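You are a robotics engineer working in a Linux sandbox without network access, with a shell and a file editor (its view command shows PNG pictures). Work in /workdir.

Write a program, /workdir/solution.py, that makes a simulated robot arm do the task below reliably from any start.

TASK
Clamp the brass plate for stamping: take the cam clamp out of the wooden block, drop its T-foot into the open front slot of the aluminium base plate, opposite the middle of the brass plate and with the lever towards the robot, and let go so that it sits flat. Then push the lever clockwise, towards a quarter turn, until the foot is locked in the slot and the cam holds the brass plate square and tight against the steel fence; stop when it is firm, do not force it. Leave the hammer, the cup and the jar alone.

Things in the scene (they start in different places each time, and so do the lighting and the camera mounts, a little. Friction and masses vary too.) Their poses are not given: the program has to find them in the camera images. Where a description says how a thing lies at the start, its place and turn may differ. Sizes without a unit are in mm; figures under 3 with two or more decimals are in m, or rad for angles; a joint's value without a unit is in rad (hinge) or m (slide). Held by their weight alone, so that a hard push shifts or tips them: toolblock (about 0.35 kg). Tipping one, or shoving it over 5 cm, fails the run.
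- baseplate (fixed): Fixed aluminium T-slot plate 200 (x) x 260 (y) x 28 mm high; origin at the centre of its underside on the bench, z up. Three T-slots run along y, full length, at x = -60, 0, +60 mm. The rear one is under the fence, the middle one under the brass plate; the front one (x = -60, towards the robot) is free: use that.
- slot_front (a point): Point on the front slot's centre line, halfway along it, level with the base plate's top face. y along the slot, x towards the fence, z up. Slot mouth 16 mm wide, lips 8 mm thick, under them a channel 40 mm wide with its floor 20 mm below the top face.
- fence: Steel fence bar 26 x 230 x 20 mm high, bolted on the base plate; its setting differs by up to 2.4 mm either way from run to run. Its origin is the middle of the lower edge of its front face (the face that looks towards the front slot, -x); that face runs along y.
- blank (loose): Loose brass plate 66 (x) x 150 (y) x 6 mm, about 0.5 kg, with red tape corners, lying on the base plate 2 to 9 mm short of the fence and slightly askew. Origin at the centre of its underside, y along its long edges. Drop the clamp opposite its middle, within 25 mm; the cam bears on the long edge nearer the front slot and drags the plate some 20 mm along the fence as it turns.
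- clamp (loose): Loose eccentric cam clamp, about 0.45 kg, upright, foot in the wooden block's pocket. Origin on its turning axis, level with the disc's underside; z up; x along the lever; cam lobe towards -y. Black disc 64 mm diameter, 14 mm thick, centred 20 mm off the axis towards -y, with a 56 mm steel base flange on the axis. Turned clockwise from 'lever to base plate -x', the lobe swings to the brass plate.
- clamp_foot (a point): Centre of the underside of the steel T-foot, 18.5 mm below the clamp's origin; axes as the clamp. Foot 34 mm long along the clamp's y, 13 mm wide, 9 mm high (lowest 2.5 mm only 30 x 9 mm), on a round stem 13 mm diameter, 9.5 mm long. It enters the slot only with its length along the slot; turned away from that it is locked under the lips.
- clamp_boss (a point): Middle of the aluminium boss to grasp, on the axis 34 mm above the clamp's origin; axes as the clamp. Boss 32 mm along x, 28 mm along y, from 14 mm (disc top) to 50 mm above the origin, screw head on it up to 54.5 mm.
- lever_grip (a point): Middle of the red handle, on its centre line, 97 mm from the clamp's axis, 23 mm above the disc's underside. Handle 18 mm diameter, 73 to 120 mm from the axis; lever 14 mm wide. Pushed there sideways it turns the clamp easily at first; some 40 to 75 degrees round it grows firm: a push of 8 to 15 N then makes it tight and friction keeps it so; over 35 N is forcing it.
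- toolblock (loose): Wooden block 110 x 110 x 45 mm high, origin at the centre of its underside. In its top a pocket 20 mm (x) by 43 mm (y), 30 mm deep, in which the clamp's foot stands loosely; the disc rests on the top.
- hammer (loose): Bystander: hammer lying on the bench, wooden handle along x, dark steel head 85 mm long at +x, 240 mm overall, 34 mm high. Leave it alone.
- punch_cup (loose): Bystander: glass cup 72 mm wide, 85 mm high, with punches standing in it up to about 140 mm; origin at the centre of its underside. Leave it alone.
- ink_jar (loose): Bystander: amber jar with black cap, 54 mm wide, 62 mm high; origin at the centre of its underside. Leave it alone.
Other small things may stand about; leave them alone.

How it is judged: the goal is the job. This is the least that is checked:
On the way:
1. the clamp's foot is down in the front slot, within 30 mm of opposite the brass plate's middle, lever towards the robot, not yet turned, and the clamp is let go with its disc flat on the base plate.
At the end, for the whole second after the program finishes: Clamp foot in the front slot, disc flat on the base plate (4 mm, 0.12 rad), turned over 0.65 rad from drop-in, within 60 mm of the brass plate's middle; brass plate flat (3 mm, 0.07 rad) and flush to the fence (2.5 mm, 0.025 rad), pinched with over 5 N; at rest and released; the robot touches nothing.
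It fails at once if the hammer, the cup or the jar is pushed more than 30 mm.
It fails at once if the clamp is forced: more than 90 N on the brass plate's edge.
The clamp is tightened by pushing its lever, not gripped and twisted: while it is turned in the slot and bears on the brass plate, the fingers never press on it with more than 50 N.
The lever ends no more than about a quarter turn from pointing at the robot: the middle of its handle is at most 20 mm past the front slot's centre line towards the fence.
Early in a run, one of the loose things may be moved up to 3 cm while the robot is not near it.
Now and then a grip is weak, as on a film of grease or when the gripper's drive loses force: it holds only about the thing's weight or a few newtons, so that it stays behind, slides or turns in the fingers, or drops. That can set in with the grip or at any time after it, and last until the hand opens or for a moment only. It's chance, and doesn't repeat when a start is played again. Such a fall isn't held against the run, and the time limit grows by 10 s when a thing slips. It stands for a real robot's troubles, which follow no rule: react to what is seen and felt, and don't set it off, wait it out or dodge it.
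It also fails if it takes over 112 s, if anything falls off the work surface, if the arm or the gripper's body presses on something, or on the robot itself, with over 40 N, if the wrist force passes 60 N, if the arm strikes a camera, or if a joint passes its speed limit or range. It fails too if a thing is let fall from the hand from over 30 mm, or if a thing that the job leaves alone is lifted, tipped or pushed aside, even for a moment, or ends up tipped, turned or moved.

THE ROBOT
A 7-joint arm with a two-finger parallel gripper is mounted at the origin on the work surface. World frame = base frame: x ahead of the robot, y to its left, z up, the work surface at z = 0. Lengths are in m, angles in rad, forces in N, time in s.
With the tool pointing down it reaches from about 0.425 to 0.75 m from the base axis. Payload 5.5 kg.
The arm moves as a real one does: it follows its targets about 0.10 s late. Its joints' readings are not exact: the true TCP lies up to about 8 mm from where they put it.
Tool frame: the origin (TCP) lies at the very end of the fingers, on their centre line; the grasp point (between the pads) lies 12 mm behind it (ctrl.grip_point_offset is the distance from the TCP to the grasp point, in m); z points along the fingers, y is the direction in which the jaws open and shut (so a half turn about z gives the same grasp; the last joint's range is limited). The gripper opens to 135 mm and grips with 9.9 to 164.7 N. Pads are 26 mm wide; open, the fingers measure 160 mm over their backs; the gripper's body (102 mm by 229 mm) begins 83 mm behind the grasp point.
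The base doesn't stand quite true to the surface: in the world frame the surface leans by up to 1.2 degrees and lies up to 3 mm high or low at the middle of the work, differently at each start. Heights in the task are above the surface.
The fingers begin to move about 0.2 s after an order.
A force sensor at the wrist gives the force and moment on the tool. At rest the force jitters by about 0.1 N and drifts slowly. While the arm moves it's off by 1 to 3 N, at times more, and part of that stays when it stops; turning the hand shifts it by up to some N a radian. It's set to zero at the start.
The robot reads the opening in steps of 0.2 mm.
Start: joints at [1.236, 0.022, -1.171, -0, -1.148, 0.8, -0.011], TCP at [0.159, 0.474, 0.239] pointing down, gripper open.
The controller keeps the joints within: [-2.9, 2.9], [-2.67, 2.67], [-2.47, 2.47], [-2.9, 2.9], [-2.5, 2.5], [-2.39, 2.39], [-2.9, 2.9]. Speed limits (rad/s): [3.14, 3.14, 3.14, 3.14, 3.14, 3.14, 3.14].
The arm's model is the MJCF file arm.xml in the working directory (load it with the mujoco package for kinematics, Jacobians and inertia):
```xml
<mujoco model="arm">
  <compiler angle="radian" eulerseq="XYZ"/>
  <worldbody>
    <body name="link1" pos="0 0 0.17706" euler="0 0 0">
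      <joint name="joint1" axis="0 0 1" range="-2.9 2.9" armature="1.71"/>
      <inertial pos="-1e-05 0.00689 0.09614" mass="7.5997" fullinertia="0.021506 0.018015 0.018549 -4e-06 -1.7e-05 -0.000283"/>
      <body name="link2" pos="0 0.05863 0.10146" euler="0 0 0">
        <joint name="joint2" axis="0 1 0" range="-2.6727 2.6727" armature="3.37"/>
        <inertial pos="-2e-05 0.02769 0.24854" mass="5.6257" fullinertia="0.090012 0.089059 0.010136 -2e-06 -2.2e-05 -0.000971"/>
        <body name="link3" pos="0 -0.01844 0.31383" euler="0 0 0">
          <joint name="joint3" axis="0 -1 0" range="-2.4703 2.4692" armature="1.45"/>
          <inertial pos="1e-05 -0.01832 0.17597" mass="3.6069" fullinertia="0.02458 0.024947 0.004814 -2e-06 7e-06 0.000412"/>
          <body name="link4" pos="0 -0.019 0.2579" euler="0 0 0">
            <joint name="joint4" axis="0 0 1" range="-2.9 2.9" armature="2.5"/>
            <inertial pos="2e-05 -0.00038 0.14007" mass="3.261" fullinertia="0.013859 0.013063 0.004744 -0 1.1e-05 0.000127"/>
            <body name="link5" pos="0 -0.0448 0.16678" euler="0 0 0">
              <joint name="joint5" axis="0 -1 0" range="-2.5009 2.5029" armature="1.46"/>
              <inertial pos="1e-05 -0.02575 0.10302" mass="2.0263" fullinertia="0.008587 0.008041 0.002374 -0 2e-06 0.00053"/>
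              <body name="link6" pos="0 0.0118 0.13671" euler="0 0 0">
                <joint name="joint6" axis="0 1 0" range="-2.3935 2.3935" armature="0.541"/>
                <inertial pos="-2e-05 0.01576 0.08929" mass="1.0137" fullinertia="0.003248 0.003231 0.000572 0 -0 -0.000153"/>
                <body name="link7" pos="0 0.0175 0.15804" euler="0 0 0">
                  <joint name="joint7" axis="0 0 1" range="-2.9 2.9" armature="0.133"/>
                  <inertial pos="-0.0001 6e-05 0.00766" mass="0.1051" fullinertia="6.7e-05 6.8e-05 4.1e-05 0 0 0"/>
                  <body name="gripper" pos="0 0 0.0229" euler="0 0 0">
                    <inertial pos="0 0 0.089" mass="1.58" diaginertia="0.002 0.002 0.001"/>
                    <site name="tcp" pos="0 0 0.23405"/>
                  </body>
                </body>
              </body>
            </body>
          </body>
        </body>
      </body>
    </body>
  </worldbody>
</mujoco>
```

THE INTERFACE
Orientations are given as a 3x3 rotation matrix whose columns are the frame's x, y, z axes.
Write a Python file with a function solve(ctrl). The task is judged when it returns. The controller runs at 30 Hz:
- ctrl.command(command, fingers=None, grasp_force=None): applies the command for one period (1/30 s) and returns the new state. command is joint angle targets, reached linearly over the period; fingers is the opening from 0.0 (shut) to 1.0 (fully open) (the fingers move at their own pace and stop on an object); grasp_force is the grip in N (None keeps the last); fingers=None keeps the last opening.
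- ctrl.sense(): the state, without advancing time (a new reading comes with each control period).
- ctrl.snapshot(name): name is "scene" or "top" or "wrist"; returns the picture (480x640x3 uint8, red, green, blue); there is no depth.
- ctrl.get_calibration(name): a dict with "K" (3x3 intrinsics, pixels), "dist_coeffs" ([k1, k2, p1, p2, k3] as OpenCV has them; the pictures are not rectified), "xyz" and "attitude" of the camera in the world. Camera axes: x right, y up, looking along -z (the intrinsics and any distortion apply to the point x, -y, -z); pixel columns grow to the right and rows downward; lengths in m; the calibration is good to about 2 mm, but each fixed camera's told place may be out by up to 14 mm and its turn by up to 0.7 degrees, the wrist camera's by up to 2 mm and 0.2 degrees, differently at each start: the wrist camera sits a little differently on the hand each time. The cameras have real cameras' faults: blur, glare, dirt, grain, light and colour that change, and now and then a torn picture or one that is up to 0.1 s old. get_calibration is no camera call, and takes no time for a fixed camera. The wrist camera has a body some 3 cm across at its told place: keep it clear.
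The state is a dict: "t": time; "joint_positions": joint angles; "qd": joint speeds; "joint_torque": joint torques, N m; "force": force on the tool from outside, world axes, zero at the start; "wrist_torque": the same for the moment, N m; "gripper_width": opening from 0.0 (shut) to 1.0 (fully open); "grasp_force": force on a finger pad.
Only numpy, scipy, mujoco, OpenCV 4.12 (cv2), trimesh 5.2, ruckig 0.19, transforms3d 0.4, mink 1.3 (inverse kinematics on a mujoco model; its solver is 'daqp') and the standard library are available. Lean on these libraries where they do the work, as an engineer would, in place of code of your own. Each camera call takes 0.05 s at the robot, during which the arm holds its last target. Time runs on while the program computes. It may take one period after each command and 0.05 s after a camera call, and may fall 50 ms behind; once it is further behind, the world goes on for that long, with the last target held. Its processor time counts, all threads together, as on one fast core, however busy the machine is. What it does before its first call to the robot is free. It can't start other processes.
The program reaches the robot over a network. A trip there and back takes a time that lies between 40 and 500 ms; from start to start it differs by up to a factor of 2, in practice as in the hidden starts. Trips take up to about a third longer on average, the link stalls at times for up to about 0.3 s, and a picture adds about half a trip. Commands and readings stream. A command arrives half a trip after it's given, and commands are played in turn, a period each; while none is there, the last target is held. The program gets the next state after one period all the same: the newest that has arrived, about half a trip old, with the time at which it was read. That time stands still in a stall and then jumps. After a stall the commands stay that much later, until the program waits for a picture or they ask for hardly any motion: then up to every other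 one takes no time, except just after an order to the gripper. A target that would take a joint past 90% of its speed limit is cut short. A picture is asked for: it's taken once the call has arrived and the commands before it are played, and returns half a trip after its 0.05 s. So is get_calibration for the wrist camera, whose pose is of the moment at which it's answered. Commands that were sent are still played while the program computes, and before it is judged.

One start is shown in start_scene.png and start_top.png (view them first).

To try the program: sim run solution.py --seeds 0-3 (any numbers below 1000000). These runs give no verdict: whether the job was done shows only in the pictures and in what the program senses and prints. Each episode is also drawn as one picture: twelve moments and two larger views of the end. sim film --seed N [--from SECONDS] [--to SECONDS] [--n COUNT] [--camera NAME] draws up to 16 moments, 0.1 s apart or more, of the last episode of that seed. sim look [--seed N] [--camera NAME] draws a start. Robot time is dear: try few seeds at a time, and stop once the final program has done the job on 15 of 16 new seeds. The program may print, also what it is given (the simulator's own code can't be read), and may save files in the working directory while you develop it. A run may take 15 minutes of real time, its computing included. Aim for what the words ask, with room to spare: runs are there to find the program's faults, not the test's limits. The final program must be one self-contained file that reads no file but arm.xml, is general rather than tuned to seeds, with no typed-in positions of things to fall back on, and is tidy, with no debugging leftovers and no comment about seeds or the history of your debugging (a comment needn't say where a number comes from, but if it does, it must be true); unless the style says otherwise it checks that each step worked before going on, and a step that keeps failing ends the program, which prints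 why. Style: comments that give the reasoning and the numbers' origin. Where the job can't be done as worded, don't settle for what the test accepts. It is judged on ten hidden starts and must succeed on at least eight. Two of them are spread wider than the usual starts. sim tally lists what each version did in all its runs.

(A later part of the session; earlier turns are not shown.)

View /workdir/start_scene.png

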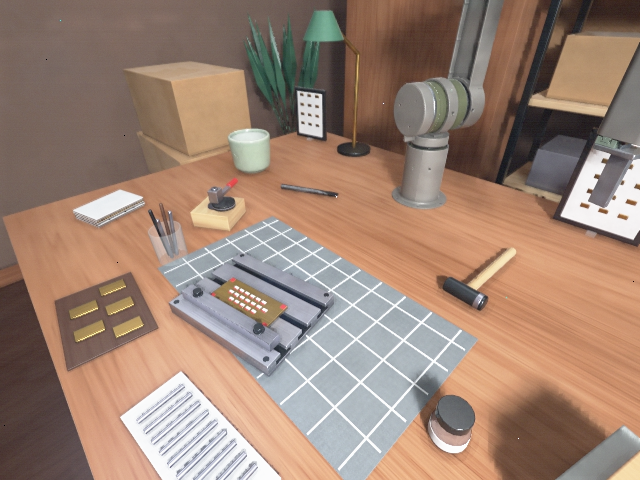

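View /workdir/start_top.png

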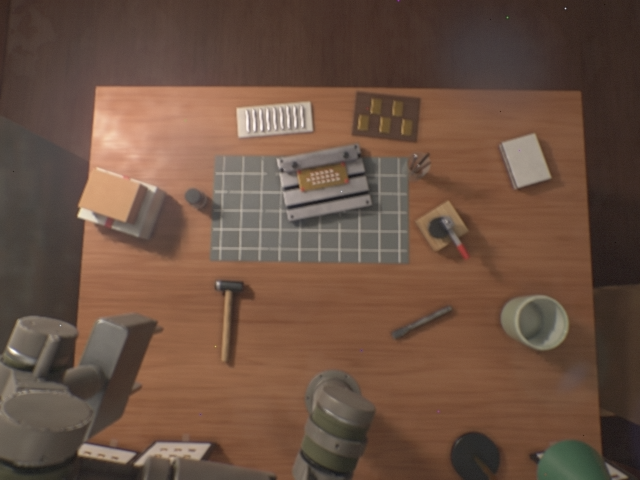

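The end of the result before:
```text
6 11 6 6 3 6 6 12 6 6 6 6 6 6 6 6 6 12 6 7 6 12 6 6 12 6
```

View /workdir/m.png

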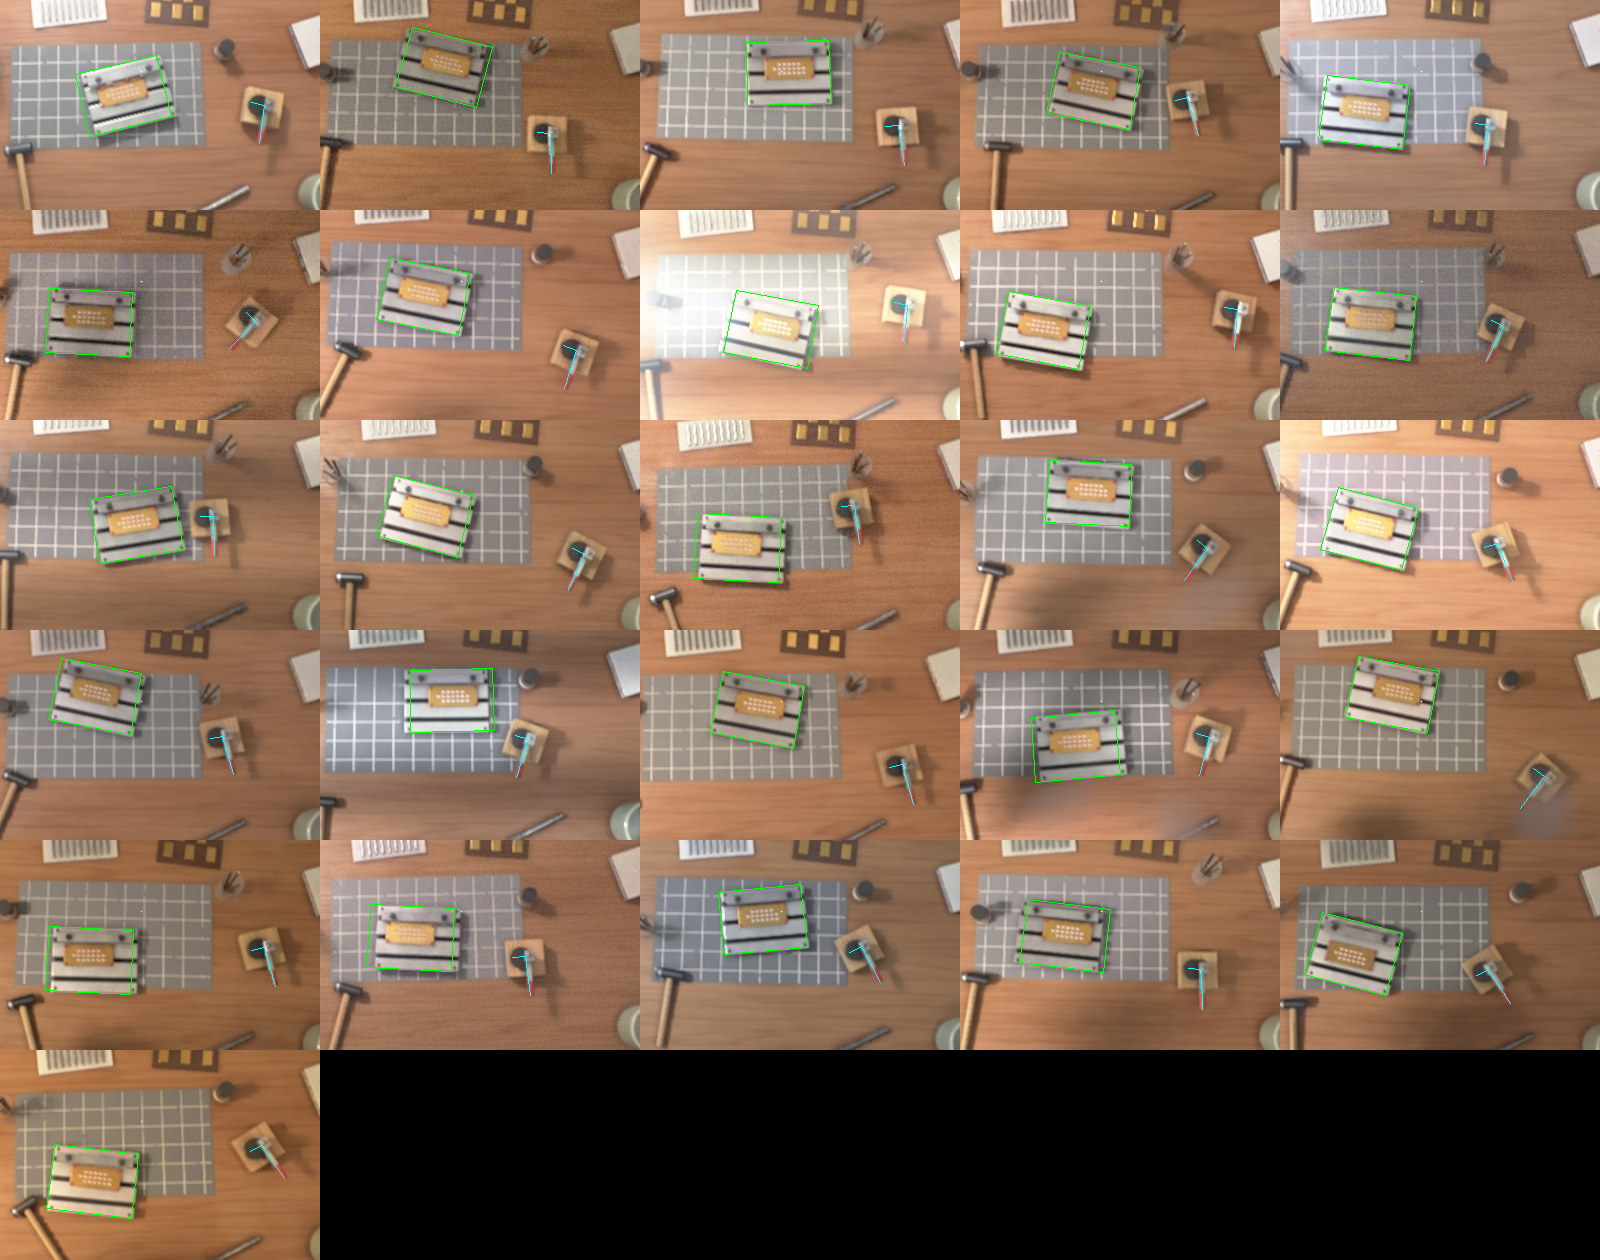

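```bash
cd /workdir; cat vis.py arm.py job.py rec.py > dev.py; sim run dev.py --seeds 0-3
```

```text
seed 0: ran (51.03 s, 1.19 s of it while the program computed)
  peaks (forces smoothed over 0.04 s; joint_speed as a share of its limit): {'wrist_N': 25.24, 'joint_speed': 0.49}
  printed:
            plate [561.3  66.7  33.6] [-13.8   0.1   0.6] [1.    1.    1.    0.917]
            brass [13.6  4.2  6.1] [ 0.3 -0.   0. ] [0.917 0.792 0.833 0.   ]
            flat ('[ 495.2 -188.8   47.5] [-125.     0.4   -0.1]', array([0.958, 0.833, 0.778, 0.938])) tilted None
            flat ('[ 494.9 -188.5   47.5] [-125.     0.4   -0.1]', array([1.   , 0.75 , 0.636, 1.   ])) tilted None
            held [  0.4  -0.9 -23.1] [ 0.1 -0.   0.1] [0.833 0.5   0.471 1.   ] 44.9400669336319 [0.89  3.228 2.536]
            held [  0.7  -0.8 -22.9] [ 0.1 -0.   0.2] [0.958 0.75  0.647 1.   ] 45.000436305999756 [-0.672 -0.18  -4.713]
            held [ -0.7  -0.6 -29.9] [0.1 2.4 0.1] [1.    0.5   0.412 1.   ] 45.0 [ 0.965 -1.385 -4.306]
            slipped ('[ -2.6  -0.3 -24.9] [-0.1  7.1  0.2]', array([1.   , 0.917, 0.688, 1.   ]))
            plate [561.1  67.7  34.4] [-13.9   0.    0.7] [0.786 1.    0.9   0.458]
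     17.4 s  the clamp has moved 14 mm in the fingers
            brass [ 13. -50.   6.] [0. 0. 0.] [0. 0. 0. 0.]
            held [ -2.7  -0.1 -24.9] [-0.1  7.2  0.4] [0.958 0.833 0.5   1.   ] 45.000314712524414 [ 0.788 -1.039 -4.541]
            plate [560.7  66.6  33.6] [-13.9   0.1   0.6] [0.929 0.979 0.    0.45 ]
            held [ -3.2  -0.1 -25.7] [-0.2  7.7  0.5] [1.    0.833 0.5   0.938] 45.004738569259644 [-4.54   1.124 24.388]
            plate [560.7  66.6  33.5] [-13.9   0.1   0.6] [0.931 1.    0.    0.438]
            down True [0.2 0.2 1.2] [-0.   0.5 -0. ] [-4.54   1.124 24.388]
            flat ('[503.3  85.6  34.6] [166.2   0.2  -0.5]', array([0.958, 0.917, 0.821, 1.   ])) tilted None
            plate [561.4  67.   33.6] [-13.8   0.2   0.5] [1.    0.979 0.5   0.9  ]
            brass [12.6  4.   6.1] [ 0.4 -0.  -0. ] [0.958 0.75  0.    0.   ]
            offset [ 0.8 -0.2  0.7] [ 0.   0.4 -0. ]
     29.8 s  the clamp is seated and let go
            push 64.80625465581964 7.9339905888641225 [-8.313  0.916  1.332]
            push 65.71645879678069 9.054199403782867 [-9.436  1.11   1.481]
            push 66.29410730422777 10.852430519105281 [-11.388   2.109   2.391]
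     46.1 s  pushed the lever with 9.3 N
            flat ('[506.9 102.7  32.9] [105.1  -0.3  -0.3]', array([0.833, 0.75 , 0.821, 0.875])) tilted None
            plate [561.4  67.3  33.6] [-13.8   0.2   0.6] [0.939 0.93  1.    0.875]
            brass [18.4  0.8  6. ] [ 0.4 -0.  -0. ] [0.938 0.667 0.083 0.   ]
     49.4 s  lever turned 61 degrees, clamp 21 mm from the brass plate's middle, brass plate 0.4 degrees off square
            offset [  1.4 -20.5  -1.1] [-61.1   0.3  -0.2]
     49.4 s  done
    rec 31833
seed 1: ran (51.41 s, 2.48 s of it while the program computed)
  peaks (forces smoothed over 0.04 s; joint_speed as a share of its limit): {'wrist_N': 31.08, 'joint_speed': 0.39}
  printed:
            plate [582.   11.3  30. ] [12.9  0.1  0.3] [0.938 0.979 1.    0.792]
            brass [11.2 16.4  6. ] [ 0.4 -0.   0. ] [0.917 0.667 0.167 0.   ]
            flat ('[ 531.1 -410.2   47.3] [165.3  -0.2  -0. ]', array([1.   , 0.917, 0.536, 1.   ])) tilted ('[ 530.8 -411.2   47.9] [165.    0.1   1.3]', array([1.   , 1.   , 0.519, 1.   ]))
            flat ('[ 530.7 -410.1   46.7] [165.4  -0.2  -0.1]', array([0.958, 0.917, 0.545, 1.   ])) tilted ('[ 530.5 -410.4   46.5] [165.3  -0.4   0.3]', array([0.917, 0.917, 0.682, 1.   ]))
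            held [  0.3   1.1 -22.2] [-0.2  0.1 -0. ] [1.    1.    0.375 1.   ] 44.942834973335266 [-3.506 -3.464  3.089]
            held [  0.2   1.  -22.1] [-0.2  0.2 -0.1] [0.917 0.917 0.375 1.   ] 44.900522232055664 [-1.083  0.436 -4.178]
            held [ -0.8   0.9 -28.3] [ 0.   2.3 -0.2] [0.792 0.917 0.353 0.938] 45.00093698501587 [-0.642  0.206 -3.654]
            slipped ('[ -1.4   1.  -27.4] [ 0.   3.7 -0.1]', array([0.917, 0.917, 0.412, 1.   ]))
            plate [581.6  10.8  30.4] [12.9  0.   0.3] [0.964 0.938 0.714 0.583]
     18.4 s  the clamp has moved 11 mm in the fingers
            brass [ 13. -50.   6.] [0. 0. 0.] [0. 0. 0. 0.]
            held [ -1.4   0.9 -27.4] [ 0.1  3.7 -0.2] [0.833 0.917 0.647 1.   ] 45.001235604286194 [-0.883 -0.208 -3.741]
            plate [581.4  10.5  30. ] [12.9  0.1  0.3] [1.    0.896 0.    0.455]
            held [ -1.1   0.7 -26.8] [ 0.1  3.6 -0.4] [0.667 1.    0.412 0.938] 45.006526708602905 [-3.924  1.424 31.063]
            plate [581.2  10.6  30. ] [12.9  0.1  0.3] [1.    0.958 0.    0.333]
            down True [-0.2  0.2 -1.6] [-0.  -0.  -0.1] [-3.924  1.424 31.063]
            flat ('[520.1  13.3  30.3] [-167.1   -0.1   -0.4]', array([0.875, 0.917, 0.37 , 1.   ])) tilted ('[518.8  14.7  26.6] [-166.6   -2.1   -2.3]', array([0.917, 0.833, 0.667, 1.   ]))
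            plate [582.3  11.1  30.2] [12.9  0.1  0.3] [1.    0.979 1.    0.9  ]
            brass [10.8 16.3  6. ] [ 0.3 -0.  -0. ] [0.833 0.708 0.333 0.   ]
            offset [ 0.1  0.3 -0.1] [-0.   0.1 -0.1]
     31.1 s  the clamp is seated and let go
            push 52.87221303881641 7.8523375273737654 [-7.7   -3.743  2.281]
            push 53.80665746893661 9.52510048766321 [-9.107 -4.623  2.482]
            push 54.244509889987405 10.094400066483411 [-9.207 -5.246  2.736]
            push 54.660126943450194 10.922310751638015 [-9.869 -5.741  2.74 ]
     46.3 s  pushed the lever with 10.9 N
            flat ('[516.9  19.8  28.5] [143.2  -0.2  -0.1]', array([0.792, 0.917, 0.517, 1.   ])) tilted ('[516.9  19.8  27.4] [143.1  -0.3   0.1]', array([0.833, 1.   , 0.517, 1.   ]))
            plate [582.4  10.9  30.2] [12.9  0.1  0.4] [0.968 0.979 1.    0.792]
            brass [15.6 13.7  6. ] [ 0.2 -0.  -0. ] [1.    0.708 0.167 0.   ]
     49.5 s  lever turned 50 degrees, clamp 10 mm from the brass plate's middle, brass plate 0.2 degrees off square
            offset [ 1.9 -9.6 -2. ] [-49.7   0.1   0.1]
     49.5 s  done
    rec 82615
seed 2: ran (50.4 s, 1.37 s of it while the program computed)
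  peaks (forces smoothed over 0.04 s; joint_speed as a share of its limit): {'wrist_N': 27.4, 'joint_speed': 0.45}
  printed:
            plate [669.4  37.5  30.5] [-11.8  -0.2   1.1] [0.979 0.958 1.    0.958]
            brass [ 13.1 -15.7   6. ] [-0.7 -0.  -0. ] [0.917 0.708 0.667 0.   ]
            flat ('[ 458.6 -302.7   41.4] [-179.5    0.5   -1. ]', array([0.75 , 0.75 , 0.667, 1.   ])) tilted None
            flat ('[ 458.3 -302.6   41.3] [-179.4    0.6   -1. ]', array([1. , 1. , 0.5, 1. ])) tilted ('[ 458.7 -303.3   42.1] [-179.7    1.3   -0.2]', array([0.875, 1.   , 0.545, 1.   ]))
            held [  0.4  -0.3 -22.3] [0.  0.1 0.2] [0.917 1.    0.375 0.938] 44.91546034812927 [-1.495 -0.343  2.371]
            held [  0.3  -0.2 -22.2] [0.  0.3 0.4] [0.917 1.    0.25  0.875] 44.893017411231995 [-0.502 -0.411 -5.306]
            held [  0.1  -0.3 -21.5] [0.  0.8 0.4] [0.833 1.    0.5   1.   ] 44.89112377166748 [-0.381 -0.336 -5.354]
            plate [669.3  37.3  31.1] [-11.9  -0.3   1.1] [0.786 0.833 1.    0.833]
            brass [ 13. -50.   6.] [0. 0. 0.] [0. 0. 0. 0.]
            held [  0.   -0.2 -21.1] [-0.1  1.2  0.4] [0.667 1.    0.438 1.   ] 44.89162802696228 [-0.212  0.056 -5.282]
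            plate [669.   36.9  30.9] [-11.8  -0.2   1.1] [0.929 0.896 0.    0.818]
            held [ -0.2   0.  -21.2] [-0.3  1.6  0.5] [0.75  1.    0.375 0.938] 44.95187222957611 [-8.275 -0.887 26.581]
            plate [668.9  36.8  30.9] [-11.9  -0.2   1. ] [0.767 0.854 0.    0.778]
            down True [-0.1  0.5  0.7] [-0.1  0.4  0.1] [-8.275 -0.887 26.581]
            flat ('[607.5  34.4  31.4] [167.9   0.5  -1.1]', array([1.   , 0.917, 0.778, 0.938])) tilted None
            plate [669.7  37.7  30.9] [-11.8  -0.3   1.1] [1.    0.979 1.    1.   ]
            brass [ 13.1 -15.7   6. ] [-1. -0.  0.] [0.833 0.875 0.833 0.   ]
            offset [0.2 0.1 1.1] [-0.4  0.3 -0. ]
     29.8 s  the clamp is seated and let go
            push 58.92829385938521 7.7531595409692065 [-8.665  1.453  1.819]
            push 59.89218119127528 8.954271227819861 [-9.974  1.576  2.771]
            push 60.49949530875922 9.982624855580447 [-11.186   1.767   2.698]
            push 60.91511236222198 10.452129991550825 [-11.666   2.427   2.67 ]
     45.5 s  pushed the lever with 10.5 N
            flat ('[609.1  46.9  29.7] [112.6  -0.5  -1.1]', array([0.917, 1.   , 0.821, 0.938])) tilted None
            plate [669.8  37.3  30.4] [-11.8  -0.3   1.1] [0.97  0.938 1.    0.958]
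            brass [ 18.3 -19.7   6. ] [ 0.1 -0.  -0. ] [0.941 0.833 0.25  0.   ]
     48.8 s  lever turned 56 degrees, clamp 17 mm from the brass plate's middle, brass plate 0.1 degrees off square
            offset [  1.4 -16.6  -0.2] [-55.6   0.2  -0.2]
     48.8 s  done
    rec 76870
seed 3: ran (47.52 s, 1.52 s of it while the program computed)
  peaks (forces smoothed over 0.04 s; joint_speed as a share of its limit): {'wrist_N': 33.48, 'joint_speed': 0.36}
  printed:
            plate [628.  -22.6  32. ] [ 2.4 -1.5  0.5] [1.    1.    1.    0.958]
            brass [12.9 -1.7  6. ] [ 0.8 -0.   0. ] [1.    0.708 0.833 0.   ]
            flat ('[ 465.9 -362.4   43.5] [-177.     1.6   -0.4]', array([0.917, 0.917, 0.556, 1.   ])) tilted ('[ 465.9 -363.3   43.7] [-177.2    1.5    0.6]', array([0.875, 1.   , 0.654, 1.   ]))
            flat ('[ 465.8 -362.3   43.4] [-176.7    1.7   -0.3]', array([0.917, 0.833, 0.364, 1.   ])) tilted ('[ 463.1 -364.2   37.7] [-177.3   -3.8    1.8]', array([0.958, 1.   , 0.522, 0.938]))
            held [ -0.2  -0.  -22.4] [-0.1  0.2  0.2] [1.   1.   0.25 1.  ] 44.99428153038025 [-2.143 -2.92   0.47 ]
            held [ -0.2   0.1 -22.3] [-0.1  0.3  0.3] [1.    0.833 0.312 1.   ] 44.97305452823639 [ 0.166 -0.342 -4.072]
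            held [ -0.5   0.1 -21.9] [-0.2  0.7  0.4] [1.    0.917 0.375 1.   ] 44.97208535671234 [ 0.271 -0.103 -4.152]
            plate [627.8 -23.   32.6] [ 2.4 -1.6  0.6] [0.846 0.896 0.9   0.833]
            brass [ 13. -50.   6.] [0. 0. 0.] [0. 0. 0. 0.]
            held [ -0.6   0.1 -21.7] [-0.3  1.   0.4] [0.833 1.    0.312 1.   ] 44.97298836708069 [ 0.301 -0.33  -4.26 ]
            plate [627.5 -22.8  32.2] [ 2.4 -1.5  0.6] [0.964 0.896 0.    0.818]
            held [ -0.7   0.2 -21.8] [-0.5  1.1  0.5] [0.792 1.    0.188 1.   ] 44.98848259449005 [-9.671  1.114 31.551]
            plate [627.4 -22.7  32.2] [ 2.4 -1.5  0.5] [0.935 0.896 0.    0.944]
            down True [-0.1 -0.1  0.5] [-0.1  0.2  0. ] [-9.671  1.114 31.551]
            flat ('[567.8 -26.5  30.3] [-177.6    1.7   -0.5]', array([1.   , 1.   , 0.786, 1.   ])) tilted None
            plate [627.9 -22.5  31.9] [ 2.4 -1.6  0.5] [1.    1.    1.    0.941]
            brass [12.2 -1.9  6. ] [ 1. -0.  0.] [1.    0.667 0.182 0.   ]
            offset [ 0.2 -0.5 -0. ] [0.  0.2 0. ]
     29.1 s  the clamp is seated and let go
            push 48.775452483725715 7.387910676350149 [-5.558 -4.982  2.303]
            push 49.847770999111184 9.357763436900932 [-7.316 -5.961  2.317]
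            push 50.33530065728549 10.256358648057105 [-8.224 -6.233  2.511]
            push 50.75091771074824 10.475287182649806 [-8.144 -6.718  2.202]
     42.8 s  pushed the lever with 10.7 N
            flat ('[566.4 -20.6  30. ] [136.7   1.2  -1.5]', array([1.   , 0.917, 0.724, 0.938])) tilted None
            plate [628.3 -22.8  32.1] [ 2.4 -1.5  0.6] [0.968 0.938 0.933 0.917]
            brass [15.8 -4.1  6. ] [ 0.3 -0.   0. ] [0.882 0.667 0.    0.   ]
     45.9 s  lever turned 46 degrees, clamp 9 mm from the brass plate's middle, brass plate 0.3 degrees off square
            offset [ 1.7 -8.8 -0.5] [-45.7   0.6  -0. ]
     45.9 s  done
    rec 50862
seed 0 drawn, picture: /workdir/pics/film_11_0.png
seed 1 drawn, picture: /workdir/pics/film_11_1.png
seed 2 drawn, picture: /workdir/pics/film_11_2.png
seed 3 drawn, picture: /workdir/pics/film_11_3.png
4 run
```

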